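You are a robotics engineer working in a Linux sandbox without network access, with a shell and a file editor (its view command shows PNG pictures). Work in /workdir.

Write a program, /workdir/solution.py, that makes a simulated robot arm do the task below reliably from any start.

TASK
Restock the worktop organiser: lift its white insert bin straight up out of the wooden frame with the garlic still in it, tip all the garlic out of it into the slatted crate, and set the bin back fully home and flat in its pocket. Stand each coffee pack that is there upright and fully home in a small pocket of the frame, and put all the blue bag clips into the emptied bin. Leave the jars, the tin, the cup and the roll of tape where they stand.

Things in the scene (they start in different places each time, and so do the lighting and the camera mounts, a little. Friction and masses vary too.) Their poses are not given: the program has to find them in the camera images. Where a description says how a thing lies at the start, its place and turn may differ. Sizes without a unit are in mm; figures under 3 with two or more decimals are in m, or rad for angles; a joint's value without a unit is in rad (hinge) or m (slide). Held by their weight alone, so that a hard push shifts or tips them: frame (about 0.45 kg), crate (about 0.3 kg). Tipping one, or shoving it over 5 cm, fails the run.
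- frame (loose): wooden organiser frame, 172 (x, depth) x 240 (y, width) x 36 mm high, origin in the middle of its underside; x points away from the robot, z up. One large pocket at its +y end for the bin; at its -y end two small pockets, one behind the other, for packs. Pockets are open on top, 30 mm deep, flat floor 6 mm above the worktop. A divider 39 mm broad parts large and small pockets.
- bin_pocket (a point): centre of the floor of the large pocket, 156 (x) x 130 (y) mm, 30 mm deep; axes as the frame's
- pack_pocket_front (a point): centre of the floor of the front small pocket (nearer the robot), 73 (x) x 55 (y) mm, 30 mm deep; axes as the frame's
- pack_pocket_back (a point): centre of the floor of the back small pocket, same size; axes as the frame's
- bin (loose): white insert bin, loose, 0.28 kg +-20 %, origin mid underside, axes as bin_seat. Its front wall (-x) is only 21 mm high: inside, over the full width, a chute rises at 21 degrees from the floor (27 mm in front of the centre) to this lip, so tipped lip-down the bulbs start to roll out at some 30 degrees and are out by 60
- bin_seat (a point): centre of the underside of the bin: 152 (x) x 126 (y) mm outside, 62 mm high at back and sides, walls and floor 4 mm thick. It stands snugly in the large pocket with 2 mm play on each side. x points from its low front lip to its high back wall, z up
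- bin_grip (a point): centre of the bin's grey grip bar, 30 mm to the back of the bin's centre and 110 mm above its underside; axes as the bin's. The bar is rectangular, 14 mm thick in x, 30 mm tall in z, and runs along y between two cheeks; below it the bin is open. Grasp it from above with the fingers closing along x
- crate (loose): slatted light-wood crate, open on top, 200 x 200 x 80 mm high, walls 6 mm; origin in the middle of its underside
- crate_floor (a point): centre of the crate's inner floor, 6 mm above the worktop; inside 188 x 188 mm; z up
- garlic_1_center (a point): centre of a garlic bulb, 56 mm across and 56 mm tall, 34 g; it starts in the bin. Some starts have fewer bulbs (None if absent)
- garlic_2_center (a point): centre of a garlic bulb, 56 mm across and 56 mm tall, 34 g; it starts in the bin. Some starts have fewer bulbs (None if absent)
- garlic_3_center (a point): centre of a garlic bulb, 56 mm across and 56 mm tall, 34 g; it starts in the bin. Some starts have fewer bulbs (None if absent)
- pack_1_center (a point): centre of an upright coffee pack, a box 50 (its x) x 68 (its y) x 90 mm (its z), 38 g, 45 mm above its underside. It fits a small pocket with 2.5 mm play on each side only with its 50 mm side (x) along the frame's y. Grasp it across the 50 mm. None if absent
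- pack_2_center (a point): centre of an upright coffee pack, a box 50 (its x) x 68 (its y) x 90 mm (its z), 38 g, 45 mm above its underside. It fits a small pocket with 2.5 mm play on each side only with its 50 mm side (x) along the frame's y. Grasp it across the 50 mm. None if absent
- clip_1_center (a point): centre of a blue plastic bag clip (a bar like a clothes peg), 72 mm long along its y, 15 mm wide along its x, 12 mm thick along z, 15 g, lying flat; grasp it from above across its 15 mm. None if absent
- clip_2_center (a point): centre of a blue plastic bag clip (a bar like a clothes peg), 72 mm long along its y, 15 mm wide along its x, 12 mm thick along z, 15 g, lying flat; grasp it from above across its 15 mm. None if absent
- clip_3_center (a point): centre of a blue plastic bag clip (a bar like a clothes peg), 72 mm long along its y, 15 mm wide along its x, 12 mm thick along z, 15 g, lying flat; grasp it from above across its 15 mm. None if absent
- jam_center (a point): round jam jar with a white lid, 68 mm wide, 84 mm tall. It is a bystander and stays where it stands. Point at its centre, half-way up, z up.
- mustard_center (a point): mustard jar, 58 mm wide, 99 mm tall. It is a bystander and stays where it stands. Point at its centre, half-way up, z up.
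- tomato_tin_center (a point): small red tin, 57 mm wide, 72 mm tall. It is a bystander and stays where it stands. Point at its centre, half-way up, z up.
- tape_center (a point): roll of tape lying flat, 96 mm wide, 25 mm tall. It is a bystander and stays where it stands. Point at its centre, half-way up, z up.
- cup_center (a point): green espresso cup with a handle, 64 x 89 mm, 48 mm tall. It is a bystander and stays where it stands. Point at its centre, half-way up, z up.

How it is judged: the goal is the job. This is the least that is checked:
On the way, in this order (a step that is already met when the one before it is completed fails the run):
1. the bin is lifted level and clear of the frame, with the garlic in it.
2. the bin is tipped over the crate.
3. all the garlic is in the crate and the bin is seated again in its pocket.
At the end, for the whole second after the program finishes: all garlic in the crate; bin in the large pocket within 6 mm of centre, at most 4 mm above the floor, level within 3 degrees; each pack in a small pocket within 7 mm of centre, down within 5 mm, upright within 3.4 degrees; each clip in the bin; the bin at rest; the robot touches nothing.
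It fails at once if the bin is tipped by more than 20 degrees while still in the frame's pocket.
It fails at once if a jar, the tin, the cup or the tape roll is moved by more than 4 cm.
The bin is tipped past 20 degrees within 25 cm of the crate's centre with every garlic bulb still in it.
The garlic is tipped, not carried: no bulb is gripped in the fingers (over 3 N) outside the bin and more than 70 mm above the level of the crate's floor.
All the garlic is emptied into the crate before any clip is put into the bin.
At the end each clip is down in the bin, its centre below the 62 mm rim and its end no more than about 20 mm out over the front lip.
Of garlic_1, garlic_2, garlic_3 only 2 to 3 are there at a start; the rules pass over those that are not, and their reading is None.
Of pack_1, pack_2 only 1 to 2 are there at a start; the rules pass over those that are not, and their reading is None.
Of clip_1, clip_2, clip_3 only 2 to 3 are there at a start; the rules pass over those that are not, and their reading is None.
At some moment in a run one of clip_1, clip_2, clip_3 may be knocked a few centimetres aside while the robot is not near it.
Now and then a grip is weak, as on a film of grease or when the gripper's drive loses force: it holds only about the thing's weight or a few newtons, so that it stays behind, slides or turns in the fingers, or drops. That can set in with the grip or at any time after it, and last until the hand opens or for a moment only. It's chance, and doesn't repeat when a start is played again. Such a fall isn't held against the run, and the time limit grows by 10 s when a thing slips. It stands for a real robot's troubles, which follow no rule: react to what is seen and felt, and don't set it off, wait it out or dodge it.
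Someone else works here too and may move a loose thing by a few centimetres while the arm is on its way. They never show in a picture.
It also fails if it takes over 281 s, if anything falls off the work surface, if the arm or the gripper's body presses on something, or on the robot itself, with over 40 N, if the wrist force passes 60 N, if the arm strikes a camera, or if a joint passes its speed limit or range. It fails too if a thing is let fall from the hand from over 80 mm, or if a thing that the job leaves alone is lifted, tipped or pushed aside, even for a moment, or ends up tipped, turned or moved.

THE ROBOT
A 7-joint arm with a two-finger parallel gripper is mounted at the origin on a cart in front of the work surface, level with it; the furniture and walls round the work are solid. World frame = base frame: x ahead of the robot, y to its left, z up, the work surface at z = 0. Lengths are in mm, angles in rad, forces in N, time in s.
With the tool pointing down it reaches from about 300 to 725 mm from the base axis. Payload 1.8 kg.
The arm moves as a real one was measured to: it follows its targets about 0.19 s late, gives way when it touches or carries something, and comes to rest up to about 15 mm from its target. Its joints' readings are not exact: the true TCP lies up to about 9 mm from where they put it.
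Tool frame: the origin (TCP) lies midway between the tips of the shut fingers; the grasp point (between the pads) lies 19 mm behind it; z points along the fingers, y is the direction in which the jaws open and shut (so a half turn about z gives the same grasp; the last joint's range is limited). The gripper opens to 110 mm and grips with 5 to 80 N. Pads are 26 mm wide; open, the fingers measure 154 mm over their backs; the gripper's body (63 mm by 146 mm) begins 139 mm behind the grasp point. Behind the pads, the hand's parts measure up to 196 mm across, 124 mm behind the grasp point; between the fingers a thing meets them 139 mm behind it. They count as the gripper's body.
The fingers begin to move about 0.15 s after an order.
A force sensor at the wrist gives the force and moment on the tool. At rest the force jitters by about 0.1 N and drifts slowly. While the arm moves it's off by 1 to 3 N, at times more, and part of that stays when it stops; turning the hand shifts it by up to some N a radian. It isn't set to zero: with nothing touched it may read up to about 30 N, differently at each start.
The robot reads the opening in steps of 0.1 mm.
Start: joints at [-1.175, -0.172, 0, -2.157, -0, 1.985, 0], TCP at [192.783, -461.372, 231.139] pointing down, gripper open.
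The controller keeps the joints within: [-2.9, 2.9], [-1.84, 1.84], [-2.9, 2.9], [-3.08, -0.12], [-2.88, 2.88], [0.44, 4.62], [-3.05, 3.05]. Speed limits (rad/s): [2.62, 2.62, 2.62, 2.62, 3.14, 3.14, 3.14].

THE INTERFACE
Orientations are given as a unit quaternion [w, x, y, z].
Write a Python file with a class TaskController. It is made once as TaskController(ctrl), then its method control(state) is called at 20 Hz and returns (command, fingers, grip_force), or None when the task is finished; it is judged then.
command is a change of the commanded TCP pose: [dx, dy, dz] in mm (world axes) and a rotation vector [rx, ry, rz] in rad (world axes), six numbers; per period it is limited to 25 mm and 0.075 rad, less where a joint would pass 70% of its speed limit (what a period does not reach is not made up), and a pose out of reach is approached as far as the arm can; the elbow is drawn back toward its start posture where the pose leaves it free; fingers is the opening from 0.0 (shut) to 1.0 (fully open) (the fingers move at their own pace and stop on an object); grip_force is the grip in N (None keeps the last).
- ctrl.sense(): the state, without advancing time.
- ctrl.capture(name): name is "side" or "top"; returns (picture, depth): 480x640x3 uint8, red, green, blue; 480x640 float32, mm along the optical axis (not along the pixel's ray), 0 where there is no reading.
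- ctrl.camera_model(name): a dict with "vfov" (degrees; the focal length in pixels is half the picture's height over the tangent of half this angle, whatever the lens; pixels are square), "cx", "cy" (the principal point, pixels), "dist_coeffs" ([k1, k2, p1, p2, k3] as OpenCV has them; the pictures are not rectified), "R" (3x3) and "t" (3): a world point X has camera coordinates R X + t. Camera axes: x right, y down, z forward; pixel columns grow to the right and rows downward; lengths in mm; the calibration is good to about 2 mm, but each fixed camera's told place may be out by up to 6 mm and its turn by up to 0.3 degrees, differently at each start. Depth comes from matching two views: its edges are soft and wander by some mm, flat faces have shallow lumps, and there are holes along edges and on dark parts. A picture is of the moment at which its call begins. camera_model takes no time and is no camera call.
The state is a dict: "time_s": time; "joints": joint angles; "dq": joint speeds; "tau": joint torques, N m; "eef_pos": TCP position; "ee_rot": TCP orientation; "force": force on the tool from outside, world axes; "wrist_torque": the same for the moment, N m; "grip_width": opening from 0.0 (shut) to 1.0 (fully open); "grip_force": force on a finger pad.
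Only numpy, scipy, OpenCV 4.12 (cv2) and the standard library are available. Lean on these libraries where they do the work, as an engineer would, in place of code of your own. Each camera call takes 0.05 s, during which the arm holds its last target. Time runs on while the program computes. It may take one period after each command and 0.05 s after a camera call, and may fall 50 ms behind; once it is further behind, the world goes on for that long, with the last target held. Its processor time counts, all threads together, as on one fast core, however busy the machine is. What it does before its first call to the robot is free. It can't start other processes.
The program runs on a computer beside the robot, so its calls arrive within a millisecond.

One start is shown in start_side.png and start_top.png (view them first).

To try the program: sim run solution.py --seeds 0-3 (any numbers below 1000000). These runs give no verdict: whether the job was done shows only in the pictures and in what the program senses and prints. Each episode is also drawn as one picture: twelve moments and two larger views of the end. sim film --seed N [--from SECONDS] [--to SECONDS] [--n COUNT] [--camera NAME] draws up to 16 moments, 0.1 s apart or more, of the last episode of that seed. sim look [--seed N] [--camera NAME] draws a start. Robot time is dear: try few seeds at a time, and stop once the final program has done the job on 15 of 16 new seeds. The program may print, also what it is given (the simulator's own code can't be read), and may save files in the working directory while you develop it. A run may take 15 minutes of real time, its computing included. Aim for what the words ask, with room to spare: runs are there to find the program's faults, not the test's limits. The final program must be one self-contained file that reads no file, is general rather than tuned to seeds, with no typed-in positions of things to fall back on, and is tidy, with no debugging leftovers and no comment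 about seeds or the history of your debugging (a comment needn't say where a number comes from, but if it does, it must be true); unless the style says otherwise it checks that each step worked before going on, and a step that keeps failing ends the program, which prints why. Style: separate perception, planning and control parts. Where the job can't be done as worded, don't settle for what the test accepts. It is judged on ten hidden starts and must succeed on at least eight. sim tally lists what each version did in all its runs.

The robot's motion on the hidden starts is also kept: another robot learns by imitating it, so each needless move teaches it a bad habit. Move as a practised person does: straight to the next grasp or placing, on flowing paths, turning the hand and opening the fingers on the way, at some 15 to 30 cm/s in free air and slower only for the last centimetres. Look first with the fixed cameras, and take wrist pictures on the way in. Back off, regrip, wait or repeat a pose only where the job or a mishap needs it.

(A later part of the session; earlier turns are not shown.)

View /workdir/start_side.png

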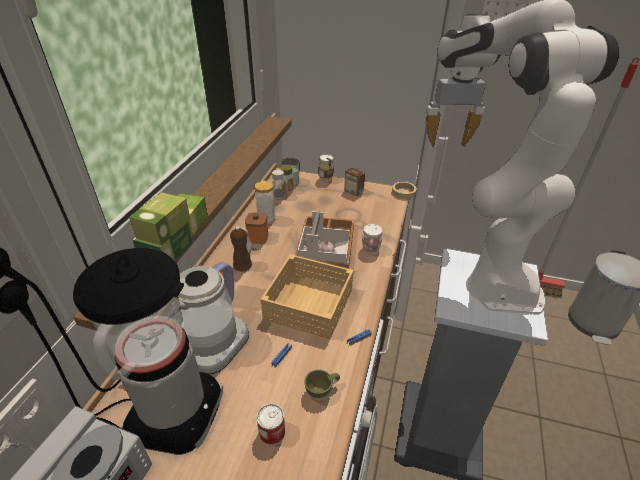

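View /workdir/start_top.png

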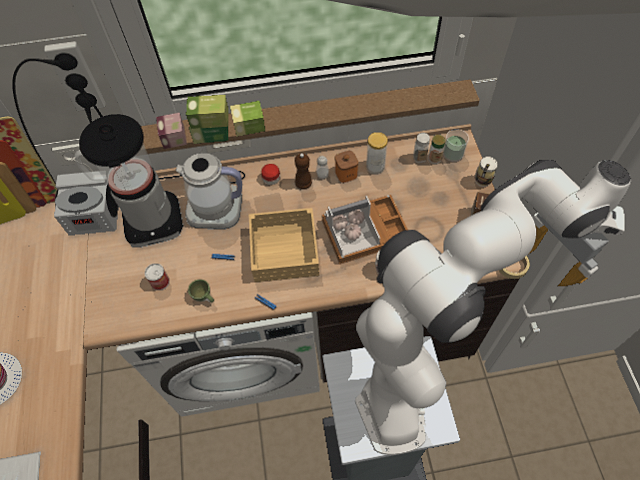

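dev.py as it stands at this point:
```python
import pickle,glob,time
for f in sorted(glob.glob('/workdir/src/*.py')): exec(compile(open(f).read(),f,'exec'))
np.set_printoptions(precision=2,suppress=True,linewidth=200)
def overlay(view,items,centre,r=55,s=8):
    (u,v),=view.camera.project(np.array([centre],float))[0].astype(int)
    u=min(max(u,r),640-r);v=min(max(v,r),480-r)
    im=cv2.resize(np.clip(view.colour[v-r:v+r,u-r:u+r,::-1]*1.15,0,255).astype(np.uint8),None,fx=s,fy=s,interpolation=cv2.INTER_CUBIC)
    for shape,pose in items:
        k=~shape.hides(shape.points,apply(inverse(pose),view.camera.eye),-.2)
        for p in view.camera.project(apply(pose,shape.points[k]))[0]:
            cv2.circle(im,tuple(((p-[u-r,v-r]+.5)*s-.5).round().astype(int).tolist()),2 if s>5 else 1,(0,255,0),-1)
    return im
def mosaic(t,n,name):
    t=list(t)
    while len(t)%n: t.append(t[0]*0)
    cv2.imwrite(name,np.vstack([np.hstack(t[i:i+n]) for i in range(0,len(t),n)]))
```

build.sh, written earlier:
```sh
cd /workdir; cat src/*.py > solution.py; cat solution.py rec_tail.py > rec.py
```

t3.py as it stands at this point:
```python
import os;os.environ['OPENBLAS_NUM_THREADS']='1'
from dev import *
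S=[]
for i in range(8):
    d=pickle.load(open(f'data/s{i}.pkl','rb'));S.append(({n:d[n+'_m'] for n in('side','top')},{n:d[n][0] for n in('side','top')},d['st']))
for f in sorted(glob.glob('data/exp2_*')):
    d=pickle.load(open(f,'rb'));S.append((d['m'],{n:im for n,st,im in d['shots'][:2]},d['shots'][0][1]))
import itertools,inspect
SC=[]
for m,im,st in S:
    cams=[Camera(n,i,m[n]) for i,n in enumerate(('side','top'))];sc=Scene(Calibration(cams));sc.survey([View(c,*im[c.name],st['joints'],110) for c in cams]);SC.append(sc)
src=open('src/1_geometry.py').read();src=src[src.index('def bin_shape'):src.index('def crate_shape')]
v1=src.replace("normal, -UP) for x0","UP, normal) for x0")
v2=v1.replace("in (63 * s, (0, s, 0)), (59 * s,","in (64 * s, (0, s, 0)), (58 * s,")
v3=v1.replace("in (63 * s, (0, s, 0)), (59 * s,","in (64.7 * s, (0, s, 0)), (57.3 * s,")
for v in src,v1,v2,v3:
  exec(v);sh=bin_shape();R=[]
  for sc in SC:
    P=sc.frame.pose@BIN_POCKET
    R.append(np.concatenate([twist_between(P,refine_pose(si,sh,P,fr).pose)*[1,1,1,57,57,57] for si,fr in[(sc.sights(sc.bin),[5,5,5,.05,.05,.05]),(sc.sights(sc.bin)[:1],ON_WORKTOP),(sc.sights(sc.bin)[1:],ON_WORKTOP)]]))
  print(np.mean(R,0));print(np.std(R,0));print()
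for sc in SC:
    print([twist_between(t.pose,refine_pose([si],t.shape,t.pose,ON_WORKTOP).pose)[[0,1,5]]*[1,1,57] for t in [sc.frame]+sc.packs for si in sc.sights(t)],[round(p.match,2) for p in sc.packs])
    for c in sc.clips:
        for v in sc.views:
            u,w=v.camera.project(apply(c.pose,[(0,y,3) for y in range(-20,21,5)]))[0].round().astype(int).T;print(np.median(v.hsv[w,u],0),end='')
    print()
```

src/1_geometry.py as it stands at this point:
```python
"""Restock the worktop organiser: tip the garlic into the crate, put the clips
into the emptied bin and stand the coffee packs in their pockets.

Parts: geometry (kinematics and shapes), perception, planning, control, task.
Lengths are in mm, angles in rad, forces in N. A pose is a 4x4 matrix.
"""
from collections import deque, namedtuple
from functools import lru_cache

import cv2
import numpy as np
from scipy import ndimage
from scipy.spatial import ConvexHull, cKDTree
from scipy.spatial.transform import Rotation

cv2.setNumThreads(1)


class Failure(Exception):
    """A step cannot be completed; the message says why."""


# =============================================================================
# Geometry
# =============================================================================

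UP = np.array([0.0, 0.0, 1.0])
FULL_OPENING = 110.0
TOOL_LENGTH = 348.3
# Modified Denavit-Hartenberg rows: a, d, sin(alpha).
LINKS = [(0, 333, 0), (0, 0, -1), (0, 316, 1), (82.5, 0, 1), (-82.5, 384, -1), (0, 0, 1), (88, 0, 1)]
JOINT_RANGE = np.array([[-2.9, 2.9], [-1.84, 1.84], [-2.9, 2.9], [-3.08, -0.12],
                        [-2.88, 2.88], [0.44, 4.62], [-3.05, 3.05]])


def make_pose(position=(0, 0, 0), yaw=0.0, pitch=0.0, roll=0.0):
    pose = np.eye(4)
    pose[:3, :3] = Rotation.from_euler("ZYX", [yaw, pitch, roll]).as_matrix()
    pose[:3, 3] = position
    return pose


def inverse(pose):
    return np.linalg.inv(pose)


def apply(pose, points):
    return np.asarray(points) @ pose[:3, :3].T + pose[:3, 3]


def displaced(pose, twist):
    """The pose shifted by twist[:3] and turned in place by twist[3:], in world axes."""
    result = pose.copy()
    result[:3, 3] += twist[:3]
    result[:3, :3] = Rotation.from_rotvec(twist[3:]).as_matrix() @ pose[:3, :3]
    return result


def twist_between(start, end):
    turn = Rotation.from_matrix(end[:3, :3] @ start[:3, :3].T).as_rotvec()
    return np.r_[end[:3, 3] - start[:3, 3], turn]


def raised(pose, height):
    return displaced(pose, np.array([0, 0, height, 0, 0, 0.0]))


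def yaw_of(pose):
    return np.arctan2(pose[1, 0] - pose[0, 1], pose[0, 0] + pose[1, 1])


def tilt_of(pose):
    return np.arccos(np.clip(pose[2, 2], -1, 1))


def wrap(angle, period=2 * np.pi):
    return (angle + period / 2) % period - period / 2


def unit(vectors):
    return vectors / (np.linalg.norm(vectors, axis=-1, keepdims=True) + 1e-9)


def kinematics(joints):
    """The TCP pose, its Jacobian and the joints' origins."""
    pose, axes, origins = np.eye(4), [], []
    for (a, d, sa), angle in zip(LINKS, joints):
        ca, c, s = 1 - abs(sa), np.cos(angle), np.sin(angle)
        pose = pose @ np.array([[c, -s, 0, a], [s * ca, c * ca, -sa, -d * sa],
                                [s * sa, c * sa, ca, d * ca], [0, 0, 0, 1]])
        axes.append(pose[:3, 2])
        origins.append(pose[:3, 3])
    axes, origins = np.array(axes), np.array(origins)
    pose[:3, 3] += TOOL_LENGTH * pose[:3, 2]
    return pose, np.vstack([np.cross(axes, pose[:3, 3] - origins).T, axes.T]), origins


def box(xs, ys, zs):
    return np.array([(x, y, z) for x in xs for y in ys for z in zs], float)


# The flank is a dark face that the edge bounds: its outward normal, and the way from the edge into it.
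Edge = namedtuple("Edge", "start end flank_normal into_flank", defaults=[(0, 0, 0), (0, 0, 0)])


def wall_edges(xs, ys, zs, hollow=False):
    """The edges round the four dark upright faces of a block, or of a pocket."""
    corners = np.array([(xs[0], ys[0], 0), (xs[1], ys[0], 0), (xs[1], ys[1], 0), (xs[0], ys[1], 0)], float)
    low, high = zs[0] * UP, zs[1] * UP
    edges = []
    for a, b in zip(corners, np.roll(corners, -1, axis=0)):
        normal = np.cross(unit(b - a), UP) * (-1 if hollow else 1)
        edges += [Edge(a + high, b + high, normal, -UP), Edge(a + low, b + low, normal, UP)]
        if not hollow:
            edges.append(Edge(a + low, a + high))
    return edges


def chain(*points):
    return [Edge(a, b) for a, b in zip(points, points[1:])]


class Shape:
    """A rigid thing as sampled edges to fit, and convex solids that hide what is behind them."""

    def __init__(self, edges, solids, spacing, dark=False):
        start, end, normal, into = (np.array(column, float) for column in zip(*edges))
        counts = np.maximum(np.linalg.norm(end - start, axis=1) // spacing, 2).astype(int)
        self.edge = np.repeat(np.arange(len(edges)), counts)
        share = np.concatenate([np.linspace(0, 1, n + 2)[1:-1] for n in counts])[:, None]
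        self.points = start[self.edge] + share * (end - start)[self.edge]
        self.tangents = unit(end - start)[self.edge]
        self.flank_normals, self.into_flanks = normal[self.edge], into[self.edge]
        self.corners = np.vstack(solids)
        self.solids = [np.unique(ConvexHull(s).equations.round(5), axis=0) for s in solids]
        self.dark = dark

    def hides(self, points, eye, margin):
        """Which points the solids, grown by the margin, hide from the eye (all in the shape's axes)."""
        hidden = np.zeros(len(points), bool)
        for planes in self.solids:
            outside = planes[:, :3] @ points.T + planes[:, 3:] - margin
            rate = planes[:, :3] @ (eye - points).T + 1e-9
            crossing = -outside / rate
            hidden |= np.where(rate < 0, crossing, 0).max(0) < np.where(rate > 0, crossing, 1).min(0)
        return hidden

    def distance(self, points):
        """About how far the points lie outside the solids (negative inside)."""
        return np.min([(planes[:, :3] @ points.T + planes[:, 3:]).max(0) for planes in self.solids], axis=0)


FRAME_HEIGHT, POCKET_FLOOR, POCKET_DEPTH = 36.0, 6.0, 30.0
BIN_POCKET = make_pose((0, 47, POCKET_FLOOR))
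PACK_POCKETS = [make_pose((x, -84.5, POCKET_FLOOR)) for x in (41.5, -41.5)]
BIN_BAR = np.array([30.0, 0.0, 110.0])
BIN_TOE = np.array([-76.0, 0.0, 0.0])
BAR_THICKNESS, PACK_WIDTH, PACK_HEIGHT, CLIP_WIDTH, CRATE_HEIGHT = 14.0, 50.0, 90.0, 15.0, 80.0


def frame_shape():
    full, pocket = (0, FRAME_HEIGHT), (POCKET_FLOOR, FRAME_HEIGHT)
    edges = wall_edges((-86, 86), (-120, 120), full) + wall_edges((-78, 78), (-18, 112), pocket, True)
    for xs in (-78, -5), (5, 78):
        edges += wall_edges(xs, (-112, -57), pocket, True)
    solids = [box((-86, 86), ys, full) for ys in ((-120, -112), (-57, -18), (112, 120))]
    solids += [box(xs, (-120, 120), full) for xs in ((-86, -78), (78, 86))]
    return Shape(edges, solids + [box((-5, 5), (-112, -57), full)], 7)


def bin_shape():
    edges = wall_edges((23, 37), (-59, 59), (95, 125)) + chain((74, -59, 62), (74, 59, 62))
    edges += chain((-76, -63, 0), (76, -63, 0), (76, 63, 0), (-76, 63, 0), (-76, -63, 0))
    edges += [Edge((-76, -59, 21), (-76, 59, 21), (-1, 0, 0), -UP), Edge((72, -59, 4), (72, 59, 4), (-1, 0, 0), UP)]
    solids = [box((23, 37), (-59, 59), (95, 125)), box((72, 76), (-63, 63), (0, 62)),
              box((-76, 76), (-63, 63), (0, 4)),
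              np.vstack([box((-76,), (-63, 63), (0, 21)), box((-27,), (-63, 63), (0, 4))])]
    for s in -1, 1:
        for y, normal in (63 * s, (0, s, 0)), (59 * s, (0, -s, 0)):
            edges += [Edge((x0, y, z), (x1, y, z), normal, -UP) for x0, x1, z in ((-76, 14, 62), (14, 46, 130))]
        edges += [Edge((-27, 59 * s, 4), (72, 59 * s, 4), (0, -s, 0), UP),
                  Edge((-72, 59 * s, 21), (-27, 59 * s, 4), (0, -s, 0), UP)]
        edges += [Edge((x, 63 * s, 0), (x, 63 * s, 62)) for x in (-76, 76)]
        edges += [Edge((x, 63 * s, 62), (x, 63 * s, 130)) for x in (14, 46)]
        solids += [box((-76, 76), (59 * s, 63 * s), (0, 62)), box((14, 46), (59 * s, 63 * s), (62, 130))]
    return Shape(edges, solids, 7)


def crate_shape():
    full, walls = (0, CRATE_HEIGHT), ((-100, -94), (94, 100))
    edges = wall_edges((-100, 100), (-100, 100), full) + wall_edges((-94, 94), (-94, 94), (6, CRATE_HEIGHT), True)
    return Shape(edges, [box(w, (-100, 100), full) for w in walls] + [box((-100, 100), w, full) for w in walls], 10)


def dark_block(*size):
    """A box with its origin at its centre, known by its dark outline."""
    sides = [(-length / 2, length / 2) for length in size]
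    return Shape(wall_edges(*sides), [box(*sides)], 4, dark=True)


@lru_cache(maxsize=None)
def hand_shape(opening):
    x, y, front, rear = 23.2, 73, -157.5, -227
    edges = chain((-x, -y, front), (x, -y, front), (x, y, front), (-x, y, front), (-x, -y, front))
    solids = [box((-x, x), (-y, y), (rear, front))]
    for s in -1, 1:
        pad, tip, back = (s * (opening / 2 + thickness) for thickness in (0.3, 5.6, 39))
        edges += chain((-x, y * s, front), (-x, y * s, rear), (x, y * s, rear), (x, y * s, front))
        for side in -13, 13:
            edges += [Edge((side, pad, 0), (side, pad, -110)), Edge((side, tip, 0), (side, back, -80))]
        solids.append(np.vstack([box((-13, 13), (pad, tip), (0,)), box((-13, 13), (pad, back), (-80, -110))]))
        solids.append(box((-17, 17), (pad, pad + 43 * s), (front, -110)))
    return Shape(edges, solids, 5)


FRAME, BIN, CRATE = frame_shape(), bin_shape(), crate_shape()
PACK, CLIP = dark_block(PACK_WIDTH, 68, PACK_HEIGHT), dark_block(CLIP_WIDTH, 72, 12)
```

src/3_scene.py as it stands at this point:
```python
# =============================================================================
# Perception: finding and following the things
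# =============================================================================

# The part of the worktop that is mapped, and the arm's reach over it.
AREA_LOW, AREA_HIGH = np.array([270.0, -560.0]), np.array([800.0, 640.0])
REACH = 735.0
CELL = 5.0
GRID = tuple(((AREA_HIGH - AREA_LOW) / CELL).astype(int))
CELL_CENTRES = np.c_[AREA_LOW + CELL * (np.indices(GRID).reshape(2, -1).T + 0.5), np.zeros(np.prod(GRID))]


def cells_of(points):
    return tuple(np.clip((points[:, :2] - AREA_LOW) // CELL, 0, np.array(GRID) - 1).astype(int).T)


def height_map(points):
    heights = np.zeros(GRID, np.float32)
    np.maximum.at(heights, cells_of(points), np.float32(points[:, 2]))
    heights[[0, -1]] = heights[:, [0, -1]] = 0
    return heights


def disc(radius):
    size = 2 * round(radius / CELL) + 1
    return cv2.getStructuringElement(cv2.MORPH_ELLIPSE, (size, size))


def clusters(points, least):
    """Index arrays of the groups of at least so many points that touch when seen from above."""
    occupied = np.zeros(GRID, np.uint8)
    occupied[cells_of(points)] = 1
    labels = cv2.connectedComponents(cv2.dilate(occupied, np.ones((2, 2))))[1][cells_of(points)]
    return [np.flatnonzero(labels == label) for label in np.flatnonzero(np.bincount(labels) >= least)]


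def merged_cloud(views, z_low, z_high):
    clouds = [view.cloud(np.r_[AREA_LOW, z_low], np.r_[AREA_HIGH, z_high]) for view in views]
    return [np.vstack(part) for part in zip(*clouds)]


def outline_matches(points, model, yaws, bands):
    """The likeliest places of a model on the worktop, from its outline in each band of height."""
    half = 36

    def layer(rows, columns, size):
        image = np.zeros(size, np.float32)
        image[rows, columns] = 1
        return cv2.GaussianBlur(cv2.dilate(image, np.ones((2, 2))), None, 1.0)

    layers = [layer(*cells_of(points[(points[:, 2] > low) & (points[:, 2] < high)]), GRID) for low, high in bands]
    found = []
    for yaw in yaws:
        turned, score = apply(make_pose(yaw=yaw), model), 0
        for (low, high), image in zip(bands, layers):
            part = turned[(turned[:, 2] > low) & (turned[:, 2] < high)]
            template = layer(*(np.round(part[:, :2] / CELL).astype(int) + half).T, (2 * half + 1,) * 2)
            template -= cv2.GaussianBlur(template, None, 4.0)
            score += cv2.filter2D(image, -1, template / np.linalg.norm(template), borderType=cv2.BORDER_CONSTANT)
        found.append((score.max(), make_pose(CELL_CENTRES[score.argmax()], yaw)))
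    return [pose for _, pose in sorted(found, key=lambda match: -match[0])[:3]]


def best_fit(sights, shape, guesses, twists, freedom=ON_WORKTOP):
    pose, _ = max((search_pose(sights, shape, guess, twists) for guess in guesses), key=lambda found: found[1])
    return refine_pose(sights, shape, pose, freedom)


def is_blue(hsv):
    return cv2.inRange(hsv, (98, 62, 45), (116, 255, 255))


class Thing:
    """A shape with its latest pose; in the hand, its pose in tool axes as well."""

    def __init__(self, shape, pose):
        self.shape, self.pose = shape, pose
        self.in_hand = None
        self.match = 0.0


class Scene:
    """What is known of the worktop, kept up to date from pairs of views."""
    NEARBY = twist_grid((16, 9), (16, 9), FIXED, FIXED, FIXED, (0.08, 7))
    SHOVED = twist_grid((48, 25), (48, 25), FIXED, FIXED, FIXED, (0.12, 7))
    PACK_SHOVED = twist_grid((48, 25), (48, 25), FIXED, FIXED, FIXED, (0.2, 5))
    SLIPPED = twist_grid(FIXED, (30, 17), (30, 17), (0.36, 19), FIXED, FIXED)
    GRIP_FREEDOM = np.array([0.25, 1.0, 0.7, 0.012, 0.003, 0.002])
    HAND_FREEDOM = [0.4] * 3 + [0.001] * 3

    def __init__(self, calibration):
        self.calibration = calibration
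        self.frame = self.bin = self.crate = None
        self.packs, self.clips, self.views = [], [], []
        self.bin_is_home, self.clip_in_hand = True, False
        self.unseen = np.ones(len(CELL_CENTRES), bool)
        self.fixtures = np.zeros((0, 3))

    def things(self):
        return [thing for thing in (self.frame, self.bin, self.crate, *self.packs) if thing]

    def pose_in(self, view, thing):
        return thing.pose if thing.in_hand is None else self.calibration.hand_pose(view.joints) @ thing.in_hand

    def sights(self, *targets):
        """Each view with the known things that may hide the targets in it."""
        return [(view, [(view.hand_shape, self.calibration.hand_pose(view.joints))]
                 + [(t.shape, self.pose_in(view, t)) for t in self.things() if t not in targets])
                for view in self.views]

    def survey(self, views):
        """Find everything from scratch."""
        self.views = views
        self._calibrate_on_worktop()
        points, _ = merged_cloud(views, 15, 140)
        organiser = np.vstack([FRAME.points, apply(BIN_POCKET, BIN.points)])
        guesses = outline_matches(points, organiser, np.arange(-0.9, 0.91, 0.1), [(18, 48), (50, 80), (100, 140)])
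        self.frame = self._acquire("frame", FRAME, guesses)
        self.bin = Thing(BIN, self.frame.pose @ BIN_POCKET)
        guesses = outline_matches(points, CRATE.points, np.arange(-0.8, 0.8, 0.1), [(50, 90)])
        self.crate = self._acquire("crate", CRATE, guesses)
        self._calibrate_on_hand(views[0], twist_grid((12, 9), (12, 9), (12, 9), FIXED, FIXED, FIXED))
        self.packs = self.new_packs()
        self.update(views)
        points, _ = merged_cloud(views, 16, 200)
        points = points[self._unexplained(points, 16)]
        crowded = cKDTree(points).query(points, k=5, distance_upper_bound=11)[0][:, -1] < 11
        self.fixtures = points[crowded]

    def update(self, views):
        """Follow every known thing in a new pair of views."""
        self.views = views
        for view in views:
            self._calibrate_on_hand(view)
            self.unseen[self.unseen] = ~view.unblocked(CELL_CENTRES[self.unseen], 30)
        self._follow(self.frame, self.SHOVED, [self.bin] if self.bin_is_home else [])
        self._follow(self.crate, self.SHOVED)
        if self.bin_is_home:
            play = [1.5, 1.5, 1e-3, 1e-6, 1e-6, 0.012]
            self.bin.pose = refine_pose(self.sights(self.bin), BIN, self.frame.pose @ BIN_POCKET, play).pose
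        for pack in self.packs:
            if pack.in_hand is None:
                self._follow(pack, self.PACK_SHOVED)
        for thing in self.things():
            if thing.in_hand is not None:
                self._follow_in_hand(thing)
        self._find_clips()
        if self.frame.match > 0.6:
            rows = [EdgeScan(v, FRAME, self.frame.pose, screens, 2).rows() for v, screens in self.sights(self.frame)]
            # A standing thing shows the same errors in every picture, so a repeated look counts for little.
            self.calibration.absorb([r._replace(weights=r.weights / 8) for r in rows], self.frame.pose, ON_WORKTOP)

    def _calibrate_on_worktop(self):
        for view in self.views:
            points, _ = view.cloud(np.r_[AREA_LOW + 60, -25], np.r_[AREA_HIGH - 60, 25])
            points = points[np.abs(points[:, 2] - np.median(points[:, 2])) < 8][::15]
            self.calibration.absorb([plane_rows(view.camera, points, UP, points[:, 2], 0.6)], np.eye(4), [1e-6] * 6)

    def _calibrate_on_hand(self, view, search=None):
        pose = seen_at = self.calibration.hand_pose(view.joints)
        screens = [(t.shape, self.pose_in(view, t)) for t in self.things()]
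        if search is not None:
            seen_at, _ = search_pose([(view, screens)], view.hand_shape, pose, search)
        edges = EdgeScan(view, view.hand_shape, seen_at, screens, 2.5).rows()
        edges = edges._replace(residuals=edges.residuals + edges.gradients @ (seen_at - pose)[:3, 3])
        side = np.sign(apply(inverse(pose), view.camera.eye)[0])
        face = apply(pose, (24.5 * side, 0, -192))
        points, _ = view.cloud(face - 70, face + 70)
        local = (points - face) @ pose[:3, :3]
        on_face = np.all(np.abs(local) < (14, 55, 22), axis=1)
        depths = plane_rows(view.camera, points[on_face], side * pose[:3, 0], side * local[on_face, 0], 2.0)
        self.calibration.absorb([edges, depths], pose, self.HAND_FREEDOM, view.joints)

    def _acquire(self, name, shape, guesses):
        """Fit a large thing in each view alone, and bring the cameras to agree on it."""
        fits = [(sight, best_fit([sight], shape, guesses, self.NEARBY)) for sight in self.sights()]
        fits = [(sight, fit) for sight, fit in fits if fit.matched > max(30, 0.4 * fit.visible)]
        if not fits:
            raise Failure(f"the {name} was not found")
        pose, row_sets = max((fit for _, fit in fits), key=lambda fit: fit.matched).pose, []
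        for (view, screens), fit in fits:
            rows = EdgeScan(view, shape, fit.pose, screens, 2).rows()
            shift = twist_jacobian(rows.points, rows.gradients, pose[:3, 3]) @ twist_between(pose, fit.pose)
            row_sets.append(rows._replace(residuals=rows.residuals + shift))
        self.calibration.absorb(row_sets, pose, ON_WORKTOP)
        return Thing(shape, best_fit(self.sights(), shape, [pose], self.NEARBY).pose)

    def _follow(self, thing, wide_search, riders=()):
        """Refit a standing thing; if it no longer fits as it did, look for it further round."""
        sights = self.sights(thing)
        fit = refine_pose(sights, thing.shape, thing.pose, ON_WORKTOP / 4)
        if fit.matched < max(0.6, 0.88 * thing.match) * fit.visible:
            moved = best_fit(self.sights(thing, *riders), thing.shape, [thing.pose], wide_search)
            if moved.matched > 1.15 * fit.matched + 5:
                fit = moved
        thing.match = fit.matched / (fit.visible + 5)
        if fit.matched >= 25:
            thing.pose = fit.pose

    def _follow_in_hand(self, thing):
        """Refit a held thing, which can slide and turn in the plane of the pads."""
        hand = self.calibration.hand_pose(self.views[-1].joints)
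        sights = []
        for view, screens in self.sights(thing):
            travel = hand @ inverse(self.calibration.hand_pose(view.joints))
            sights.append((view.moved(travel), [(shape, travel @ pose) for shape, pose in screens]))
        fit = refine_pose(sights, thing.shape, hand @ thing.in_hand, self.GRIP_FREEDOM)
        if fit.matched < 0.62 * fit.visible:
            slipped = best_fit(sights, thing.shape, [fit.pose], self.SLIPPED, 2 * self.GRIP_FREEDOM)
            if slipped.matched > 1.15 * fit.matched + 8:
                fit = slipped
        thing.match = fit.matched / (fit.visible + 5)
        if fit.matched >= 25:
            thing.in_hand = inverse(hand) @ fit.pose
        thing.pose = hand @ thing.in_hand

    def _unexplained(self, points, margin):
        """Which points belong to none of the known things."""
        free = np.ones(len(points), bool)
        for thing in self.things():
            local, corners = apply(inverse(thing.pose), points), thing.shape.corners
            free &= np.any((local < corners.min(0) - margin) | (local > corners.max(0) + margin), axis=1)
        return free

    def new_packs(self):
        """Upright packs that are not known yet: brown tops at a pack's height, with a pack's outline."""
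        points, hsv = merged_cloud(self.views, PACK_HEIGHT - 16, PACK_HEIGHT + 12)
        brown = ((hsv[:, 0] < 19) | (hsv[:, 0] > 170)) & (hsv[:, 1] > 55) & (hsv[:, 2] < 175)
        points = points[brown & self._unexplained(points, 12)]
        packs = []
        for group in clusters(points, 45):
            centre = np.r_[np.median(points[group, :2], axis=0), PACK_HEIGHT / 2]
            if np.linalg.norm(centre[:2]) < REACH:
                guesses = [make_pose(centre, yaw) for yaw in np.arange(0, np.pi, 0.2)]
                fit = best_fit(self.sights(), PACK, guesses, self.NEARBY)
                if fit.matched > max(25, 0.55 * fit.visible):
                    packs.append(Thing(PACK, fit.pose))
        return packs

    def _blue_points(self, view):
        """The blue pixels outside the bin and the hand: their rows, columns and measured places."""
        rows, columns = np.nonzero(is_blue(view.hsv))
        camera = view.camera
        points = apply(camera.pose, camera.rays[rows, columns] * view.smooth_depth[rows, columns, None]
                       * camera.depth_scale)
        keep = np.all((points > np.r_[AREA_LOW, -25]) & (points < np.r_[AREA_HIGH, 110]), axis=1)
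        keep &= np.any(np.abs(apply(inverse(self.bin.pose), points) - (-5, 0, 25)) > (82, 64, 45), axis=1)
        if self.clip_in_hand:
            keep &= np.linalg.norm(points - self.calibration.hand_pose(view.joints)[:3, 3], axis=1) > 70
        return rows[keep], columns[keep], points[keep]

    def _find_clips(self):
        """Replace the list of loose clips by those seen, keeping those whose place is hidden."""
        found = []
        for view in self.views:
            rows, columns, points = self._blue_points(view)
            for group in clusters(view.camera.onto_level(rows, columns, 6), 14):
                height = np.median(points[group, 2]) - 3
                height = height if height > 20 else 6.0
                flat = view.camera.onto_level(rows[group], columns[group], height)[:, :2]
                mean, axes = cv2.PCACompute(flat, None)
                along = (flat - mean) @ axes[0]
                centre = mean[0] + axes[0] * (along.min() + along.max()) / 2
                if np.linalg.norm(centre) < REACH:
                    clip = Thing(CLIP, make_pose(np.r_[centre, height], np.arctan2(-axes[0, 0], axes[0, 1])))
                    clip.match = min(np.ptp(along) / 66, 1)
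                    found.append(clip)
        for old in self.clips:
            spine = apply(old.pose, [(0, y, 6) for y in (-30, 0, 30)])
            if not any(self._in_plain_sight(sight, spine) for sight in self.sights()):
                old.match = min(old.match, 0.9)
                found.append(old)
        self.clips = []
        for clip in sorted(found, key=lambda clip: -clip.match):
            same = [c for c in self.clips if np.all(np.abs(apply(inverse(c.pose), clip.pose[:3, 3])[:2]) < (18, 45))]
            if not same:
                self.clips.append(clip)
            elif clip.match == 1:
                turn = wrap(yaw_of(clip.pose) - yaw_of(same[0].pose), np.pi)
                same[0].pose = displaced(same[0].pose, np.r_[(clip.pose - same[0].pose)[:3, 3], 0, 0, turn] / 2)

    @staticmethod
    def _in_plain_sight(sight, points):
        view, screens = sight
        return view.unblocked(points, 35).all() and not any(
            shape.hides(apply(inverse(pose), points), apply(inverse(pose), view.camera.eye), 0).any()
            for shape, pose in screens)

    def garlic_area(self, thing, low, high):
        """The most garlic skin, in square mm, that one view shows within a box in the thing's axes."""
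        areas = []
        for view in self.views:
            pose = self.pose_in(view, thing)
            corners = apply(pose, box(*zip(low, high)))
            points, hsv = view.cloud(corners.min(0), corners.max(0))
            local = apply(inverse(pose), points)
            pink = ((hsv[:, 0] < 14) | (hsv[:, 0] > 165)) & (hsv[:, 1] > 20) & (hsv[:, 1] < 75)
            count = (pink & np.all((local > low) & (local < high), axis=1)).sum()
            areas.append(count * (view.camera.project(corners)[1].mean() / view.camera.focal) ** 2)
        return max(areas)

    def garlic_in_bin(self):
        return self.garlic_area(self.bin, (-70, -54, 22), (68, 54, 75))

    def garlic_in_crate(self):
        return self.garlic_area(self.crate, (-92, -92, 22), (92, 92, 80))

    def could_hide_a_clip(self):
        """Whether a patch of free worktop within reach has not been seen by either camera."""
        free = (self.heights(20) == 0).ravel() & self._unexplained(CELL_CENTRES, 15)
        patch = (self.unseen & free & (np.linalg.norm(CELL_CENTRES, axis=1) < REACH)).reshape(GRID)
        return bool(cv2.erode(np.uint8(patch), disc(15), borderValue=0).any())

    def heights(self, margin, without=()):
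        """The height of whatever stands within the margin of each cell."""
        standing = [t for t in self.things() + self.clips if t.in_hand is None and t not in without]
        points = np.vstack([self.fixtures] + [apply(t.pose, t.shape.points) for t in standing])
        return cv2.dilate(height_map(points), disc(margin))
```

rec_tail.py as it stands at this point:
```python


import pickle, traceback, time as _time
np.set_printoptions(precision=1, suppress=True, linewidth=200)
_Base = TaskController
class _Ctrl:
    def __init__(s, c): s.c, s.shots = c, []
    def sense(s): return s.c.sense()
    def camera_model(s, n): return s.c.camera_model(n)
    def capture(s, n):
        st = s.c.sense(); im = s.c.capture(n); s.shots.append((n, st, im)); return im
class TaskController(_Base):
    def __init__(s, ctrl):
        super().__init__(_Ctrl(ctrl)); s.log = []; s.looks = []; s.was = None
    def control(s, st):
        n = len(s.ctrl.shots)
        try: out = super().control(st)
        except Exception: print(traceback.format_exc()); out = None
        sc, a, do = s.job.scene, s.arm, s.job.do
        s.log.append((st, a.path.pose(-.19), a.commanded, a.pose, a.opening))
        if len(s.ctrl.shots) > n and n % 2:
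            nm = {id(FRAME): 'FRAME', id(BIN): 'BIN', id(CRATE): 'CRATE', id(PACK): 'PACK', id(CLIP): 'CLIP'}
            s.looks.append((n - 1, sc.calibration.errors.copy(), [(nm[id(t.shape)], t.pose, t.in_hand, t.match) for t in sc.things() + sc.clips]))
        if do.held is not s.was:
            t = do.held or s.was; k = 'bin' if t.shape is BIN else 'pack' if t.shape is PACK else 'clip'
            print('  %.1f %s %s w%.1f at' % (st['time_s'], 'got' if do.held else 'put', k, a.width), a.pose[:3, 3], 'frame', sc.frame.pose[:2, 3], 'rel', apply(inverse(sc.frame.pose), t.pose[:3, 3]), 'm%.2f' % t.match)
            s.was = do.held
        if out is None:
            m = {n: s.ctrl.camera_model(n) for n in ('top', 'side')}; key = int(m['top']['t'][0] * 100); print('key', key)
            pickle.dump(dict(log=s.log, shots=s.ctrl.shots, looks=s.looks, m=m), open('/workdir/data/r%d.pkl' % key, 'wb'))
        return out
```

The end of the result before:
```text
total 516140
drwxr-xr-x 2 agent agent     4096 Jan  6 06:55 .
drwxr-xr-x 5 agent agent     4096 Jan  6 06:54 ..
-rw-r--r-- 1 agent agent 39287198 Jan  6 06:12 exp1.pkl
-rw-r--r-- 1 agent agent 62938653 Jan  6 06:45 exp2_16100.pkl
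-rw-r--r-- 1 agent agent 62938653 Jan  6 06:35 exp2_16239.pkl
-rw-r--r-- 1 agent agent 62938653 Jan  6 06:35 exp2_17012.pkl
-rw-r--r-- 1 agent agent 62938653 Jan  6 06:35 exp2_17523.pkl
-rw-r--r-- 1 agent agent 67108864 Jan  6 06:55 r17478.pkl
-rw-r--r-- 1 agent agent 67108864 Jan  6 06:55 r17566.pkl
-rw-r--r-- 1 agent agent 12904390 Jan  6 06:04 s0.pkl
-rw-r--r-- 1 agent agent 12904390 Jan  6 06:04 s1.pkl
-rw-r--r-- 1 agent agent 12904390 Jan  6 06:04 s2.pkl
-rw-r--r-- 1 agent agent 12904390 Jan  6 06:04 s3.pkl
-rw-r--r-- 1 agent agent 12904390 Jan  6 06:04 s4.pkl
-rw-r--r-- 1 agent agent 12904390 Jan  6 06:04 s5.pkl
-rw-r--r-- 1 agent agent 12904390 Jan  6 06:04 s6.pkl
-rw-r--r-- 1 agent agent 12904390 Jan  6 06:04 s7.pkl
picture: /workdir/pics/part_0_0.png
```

```bash
cd /workdir; rm data/r1*; python3 - <<'E'
def sub(f,a,b):
    s=open(f).read();assert a in s,(f,a);open(f,'w').write(s.replace(a,b))
sub('src/1_geometry.py',"make_pose((x, -84.5, POCKET_FLOOR)) for","make_pose((x, -84.5, POCKET_FLOOR), np.pi / 2) for")
s=open('src/3_scene.py').read()
a=s.index("                mean, axes = cv2.PCACompute");b=s.index("        for old in self.clips")
s=s[:a]+'''                for centre, direction, length in bars(flat):
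                    if np.linalg.norm(centre) < REACH:
                        found.append(Thing(CLIP, make_pose((*centre, height), np.arctan2(-direction[0], direction[1]))))
                        found[-1].match = min(length / 66, 1)
'''+s[b:]
s=s.replace('''class Thing:''','''def bars(points):
    """Split a patch of clip-coloured points into straight bars: centre, direction and length of each."""
    least = max(14, len(points) // 5)
    while len(points) >= least:
        inside = np.ones(len(points), bool)
        width, length = sorted(cv2.minAreaRect(np.float32(points))[1])
        if width > 27 or length > 88:
            offsets = points[None] - points[::3, None]
            turns = (make_pose(yaw=yaw)[:2, :2] for yaw in np.arange(0, np.pi, 0.13))
            spans = np.vstack([(np.abs(offsets @ turn) / (40, 11)) for turn in turns])
            covered = spans.max(2) < 1
            inside = covered[(covered * (2 - spans[..., 1] ** 2)).sum(1).argmax()]
        mean, axes = cv2.PCACompute(points[inside], None)
        along = (points[inside] - mean) @ axes[0]
        yield mean[0] + axes[0] * (along.min() + along.max()) / 2, axes[0], np.ptp(along)
        points = points[~inside]


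class Thing:''')
open('src/3_scene.py','w').write(s)
sub('rec_tail.py',"pickle.dump(dict(log=s.log, shots=s.ctrl.shots, looks=s.looks, m=m), open('/workdir/data/r%d.pkl' % key, 'wb'))","""pickle.dump(dict(log=s.log, looks=s.looks, m=m, n=len(s.ctrl.shots)), open('/workdir/data/r%d.pkl' % key, 'wb'))
            for i in range(0, len(s.ctrl.shots), 20): pickle.dump(s.ctrl.shots[i:i + 20], open('/workdir/data/r%d_%d.sh' % (key, i), 'wb'))""")
E
cat >> dev.py <<'E'
class Run:
    def __init__(s,key):
        s.__dict__.update(pickle.load(open(f'/workdir/data/r{key}.pkl','rb')))
        s.shots=sum((pickle.load(open(f'/workdir/data/r{key}_{i}.sh','rb')) for i in range(0,s.n,20)),[])
        s.cams=[Camera(n,i,s.m[n]) for i,n in enumerate(('side','top'))];s.cal=Calibration(s.cams)
        s.times=[s.shots[l[0]][1]['time_s'] for l in s.looks]
    def scene(s,k):
        n,err,th=s.looks[k];s.cal.errors=err.copy()
        for c in s.cams:c.correct(err[7*c.index:][:7])
        sc=Scene(s.cal);sc.views=[View(s.cams[nm=='top'],*im,st['joints'],st['grip_width']*110) for nm,st,im in s.shots[n:n+2]]
        T=[]
        for nm,p,ih,m in th:
            t=Thing(globals()[nm],p);t.in_hand=ih;t.match=m;T.append(t)
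        sc.frame,sc.bin,sc.crate=T[:3];sc.packs=[t for t in T if t.shape is PACK];sc.clips=[t for t in T if t.shape is CLIP]
        return sc
E
cat > show.py <<'E'
from dev import *
import sys
r=Run(sys.argv[1]);t=[]
for k,tm in enumerate(r.times):
    if float(sys.argv[2])<=tm<=float(sys.argv[3]):
        sc=r.scene(k);print('%.1f'%tm,[(x.pose[:3,3].round(1).tolist(),round(x.match,2)) for x in sc.things()+sc.clips])
        for v in sc.views:
            im=overlay(v,[(x.shape,sc.pose_in(v,x)) for x in sc.things()+sc.clips],r.cal.hand_pose(v.joints)[:3,3]*[1,1,.6],60,4)
            cv2.putText(im,'%.1f'%tm,(5,20),0,.7,(0,255,255),2);t.append(im)
mosaic(t,4,'a.png')
E
sh build.sh; sim run rec.py --seeds 0-3
```

```text
seed 0: ran (33.98 s, 0.43 s of it while the program computed)
  peaks (forces smoothed over 0.04 s; joint_speed as a share of its limit): {'wrist_N': 20.27, 'joint_speed': 0.43}
  printed:
      5.6 got bin w11.6 at [600.1 241.7  92.9] frame [561.7 200. ] rel [-0.2 47.2  6. ] m0.00
    DBG garlic 0.0 124.39591400724566
      17.8 put bin w11.6 at [601.3 241.8  92.4] frame [561.8 200. ] rel [ 0.4 46.   5.9] m0.62
      22.8 got pack w47.5 at [ 505.1 -305.8   60.4] frame [561.9 200.2] rel [  37.1 -506.7   45. ] m0.89
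      27.9 put pack w47.5 at [504.6 124.8  65.7] frame [562.  200.2] rel [-42.  -84.5  50.2] m0.56
    Traceback (most recent call last):
      File "/workdir/rec.py", line 1337, in control
        try: out = super().control(st)
                   ~~~~~~~~~~~~~~~^^^^
      File "/workdir/rec.py", line 1314, in control
        next(self.steps)
        ~~~~^^^^^^^^^^^^
      File "/workdir/rec.py", line 1238, in run
        yield from self.stow_clip(max(scene.clips, key=lambda c: c.match))
      File "/workdir/rec.py", line 1294, in stow_clip
        yield from do.pick(locate, clip_grasp(scene, clip), CLIP_WIDTH, 25)
      File "/workdir/rec.py", line 1167, in pick
        if not (yield from self.reach(target)) and arm.distance_to(target()) > 6:
                ^^^^^^^^^^^^^^^^^^^^^^^^^^^^^
      File "/workdir/rec.py", line 1142, in reach
        raise Mishap("it does not stay in one place")
    program.Mishap: it does not stay in one place
    
    key 17566
seed 1: ran (32.52 s, 0.52 s of it while the program computed)
  peaks (forces smoothed over 0.04 s; joint_speed as a share of its limit): {'wrist_N': 24.83, 'joint_speed': 0.45}
  printed:
      4.5 got bin w11.6 at [541.7 -46.2  91.5] frame [520.7 -97.5] rel [-0.1 46.9  6. ] m0.00
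    DBG garlic 0.0 2973.6720565598716
    DBG contact [-1.5 -0.7] [-1.  -0.3  4.8] [-0.4  1.  -0. ]
    caught 29 mm above the pocket's floor; shifting by [2.  1.3] mm
      18.1 put bin w11.6 at [543.9 -45.   91.2] frame [519.4 -97.5] rel [ 1.6 47.9  6.9] m0.64
      22.7 got pack w47.6 at [404.  416.5  60. ] frame [518.9 -96.9] rel [-17.4 524.4  45. ] m0.97
      28.8 put pack w47.6 at [ 494.2 -187.4   65.1] frame [520.4 -96.6] rel [-41.7 -84.7  49.6] m0.74
    Traceback (most recent call last):
      File "/workdir/rec.py", line 1337, in control
        try: out = super().control(st)
                   ~~~~~~~~~~~~~~~^^^^
      File "/workdir/rec.py", line 1314, in control
        next(self.steps)
        ~~~~^^^^^^^^^^^^
      File "/workdir/rec.py", line 1238, in run
        yield from self.stow_clip(max(scene.clips, key=lambda c: c.match))
      File "/workdir/rec.py", line 1294, in stow_clip
        yield from do.pick(locate, clip_grasp(scene, clip), CLIP_WIDTH, 25)
      File "/workdir/rec.py", line 1168, in pick
        raise Mishap("the fingers met something on the way down")
    program.Mishap: the fingers met something on the way down
    
    key 17478
seed 2: ran (59.53 s, 0.53 s of it while the program computed)
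  peaks (forces smoothed over 0.04 s; joint_speed as a share of its limit): {'wrist_N': 51.9, 'joint_speed': 0.55}; upsets: ['crate was moved 19 mm at 10.1 s', 'clip_3 knocked at 55.0 s']
  printed:
      5.4 got bin w11.6 at [585.2 194.7  91.8] frame [547.5 154. ] rel [-0.  46.4  6. ] m0.00
    DBG garlic 0.0 291.3842665651481
      16.6 put bin w11.6 at [586.2 195.3  91.8] frame [548.  153.8] rel [-0.3 47.4  6.7] m0.78
      21.1 got pack w47.6 at [ 392.1 -286.2   58.1] frame [548.1 153.8] rel [ -81.3 -459.6   45. ] m0.87
      26.1 put pack w47.6 at [492.4  76.7  64. ] frame [548.2 153.6] rel [-41.6 -84.9  51. ] m0.54
      30.6 got pack w47.5 at [ 488.8 -367.9   60.1] frame [548.4 153.6] rel [  26.6 -524.6   45. ] m0.80
      36.2 put pack w47.6 at [574.   63.2  65.7] frame [548.4 153.5] rel [ 41.3 -84.9  50.4] m0.57
    Traceback (most recent call last):
      File "/workdir/rec.py", line 1337, in control
        try: out = super().control(st)
                   ~~~~~~~~~~~~~~~^^^^
      File "/workdir/rec.py", line 1314, in control
        next(self.steps)
        ~~~~^^^^^^^^^^^^
      File "/workdir/rec.py", line 1238, in run
        yield from self.stow_clip(max(scene.clips, key=lambda c: c.match))
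      File "/workdir/rec.py", line 1294, in stow_clip
        yield from do.pick(locate, clip_grasp(scene, clip), CLIP_WIDTH, 25)
      File "/workdir/rec.py", line 1167, in pick
        if not (yield from self.reach(target)) and arm.distance_to(target()) > 6:
                ^^^^^^^^^^^^^^^^^^^^^^^^^^^^^
      File "/workdir/rec.py", line 1137, in reach
        shift = twist_between(arm.goal, target())
                                        ~~~~~~^^
      File "/workdir/rec.py", line 1162, in target
        thing = locate()
      File "/workdir/rec.py", line 1290, in locate
        raise Mishap("the clip is no longer there")
    program.Mishap: the clip is no longer there
    
    key 17683
seed 3: ran (45.05 s, 0.55 s of it while the program computed)
  peaks (forces smoothed over 0.04 s; joint_speed as a share of its limit): {'wrist_N': 34.89, 'joint_speed': 0.45}; upsets: ['crate was moved 25 mm at 3.1 s', 'clip_3 knocked at 34.5 s']
  printed:
      4.4 got bin w11.6 at [ 595.1 -141.2   91.7] frame [ 566.3 -188.4] rel [ 0.4 46.5  6. ] m0.00
    DBG garlic 8.916857867561419 2996.104494425153
      15.3 put bin w11.6 at [ 595.2 -140.7   91.2] frame [ 566.4 -188. ] rel [-0.7 47.9  6.6] m0.57
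      19.2 got pack w47.7 at [ 381.8 -338.5   58. ] frame [ 566.2 -188.2] rel [-188.4 -145.1   45. ] m0.86
    DBG contact [-6.5  1. ] [ 0.  -0.6 -0.3] [-0.2  0.  -0. ]
    caught 29 mm above the pocket's floor; shifting by [-0.3 -2.2] mm
      28.4 put pack w47.7 at [ 530.8 -275.9   64.5] frame [ 566.2 -188.3] rel [-42.4 -86.5  50.4] m0.71
      33.4 got pack w47.6 at [500.7 325.4  60.3] frame [ 566.2 -188.1] rel [-50.7 514.4  45. ] m0.80
      39.5 put pack w47.6 at [ 609.3 -270.7   66.4] frame [ 566.3 -188.2] rel [ 41.8 -83.7  50.5] m0.79
    Traceback (most recent call last):
      File "/workdir/rec.py", line 1337, in control
        try: out = super().control(st)
                   ~~~~~~~~~~~~~~~^^^^
      File "/workdir/rec.py", line 1314, in control
        next(self.steps)
        ~~~~^^^^^^^^^^^^
      File "/workdir/rec.py", line 1238, in run
        yield from self.stow_clip(max(scene.clips, key=lambda c: c.match))
      File "/workdir/rec.py", line 1294, in stow_clip
        yield from do.pick(locate, clip_grasp(scene, clip), CLIP_WIDTH, 25)
      File "/workdir/rec.py", line 1168, in pick
        raise Mishap("the fingers met something on the way down")
    program.Mishap: the fingers met something on the way down
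    
    key 16552
seed 0 drawn, picture: /workdir/pics/film_19_0.png
seed 1 drawn, picture: /workdir/pics/film_19_1.png
seed 2 drawn, picture: /workdir/pics/film_19_2.png
seed 3 drawn, picture: /workdir/pics/film_19_3.png
4 run
```

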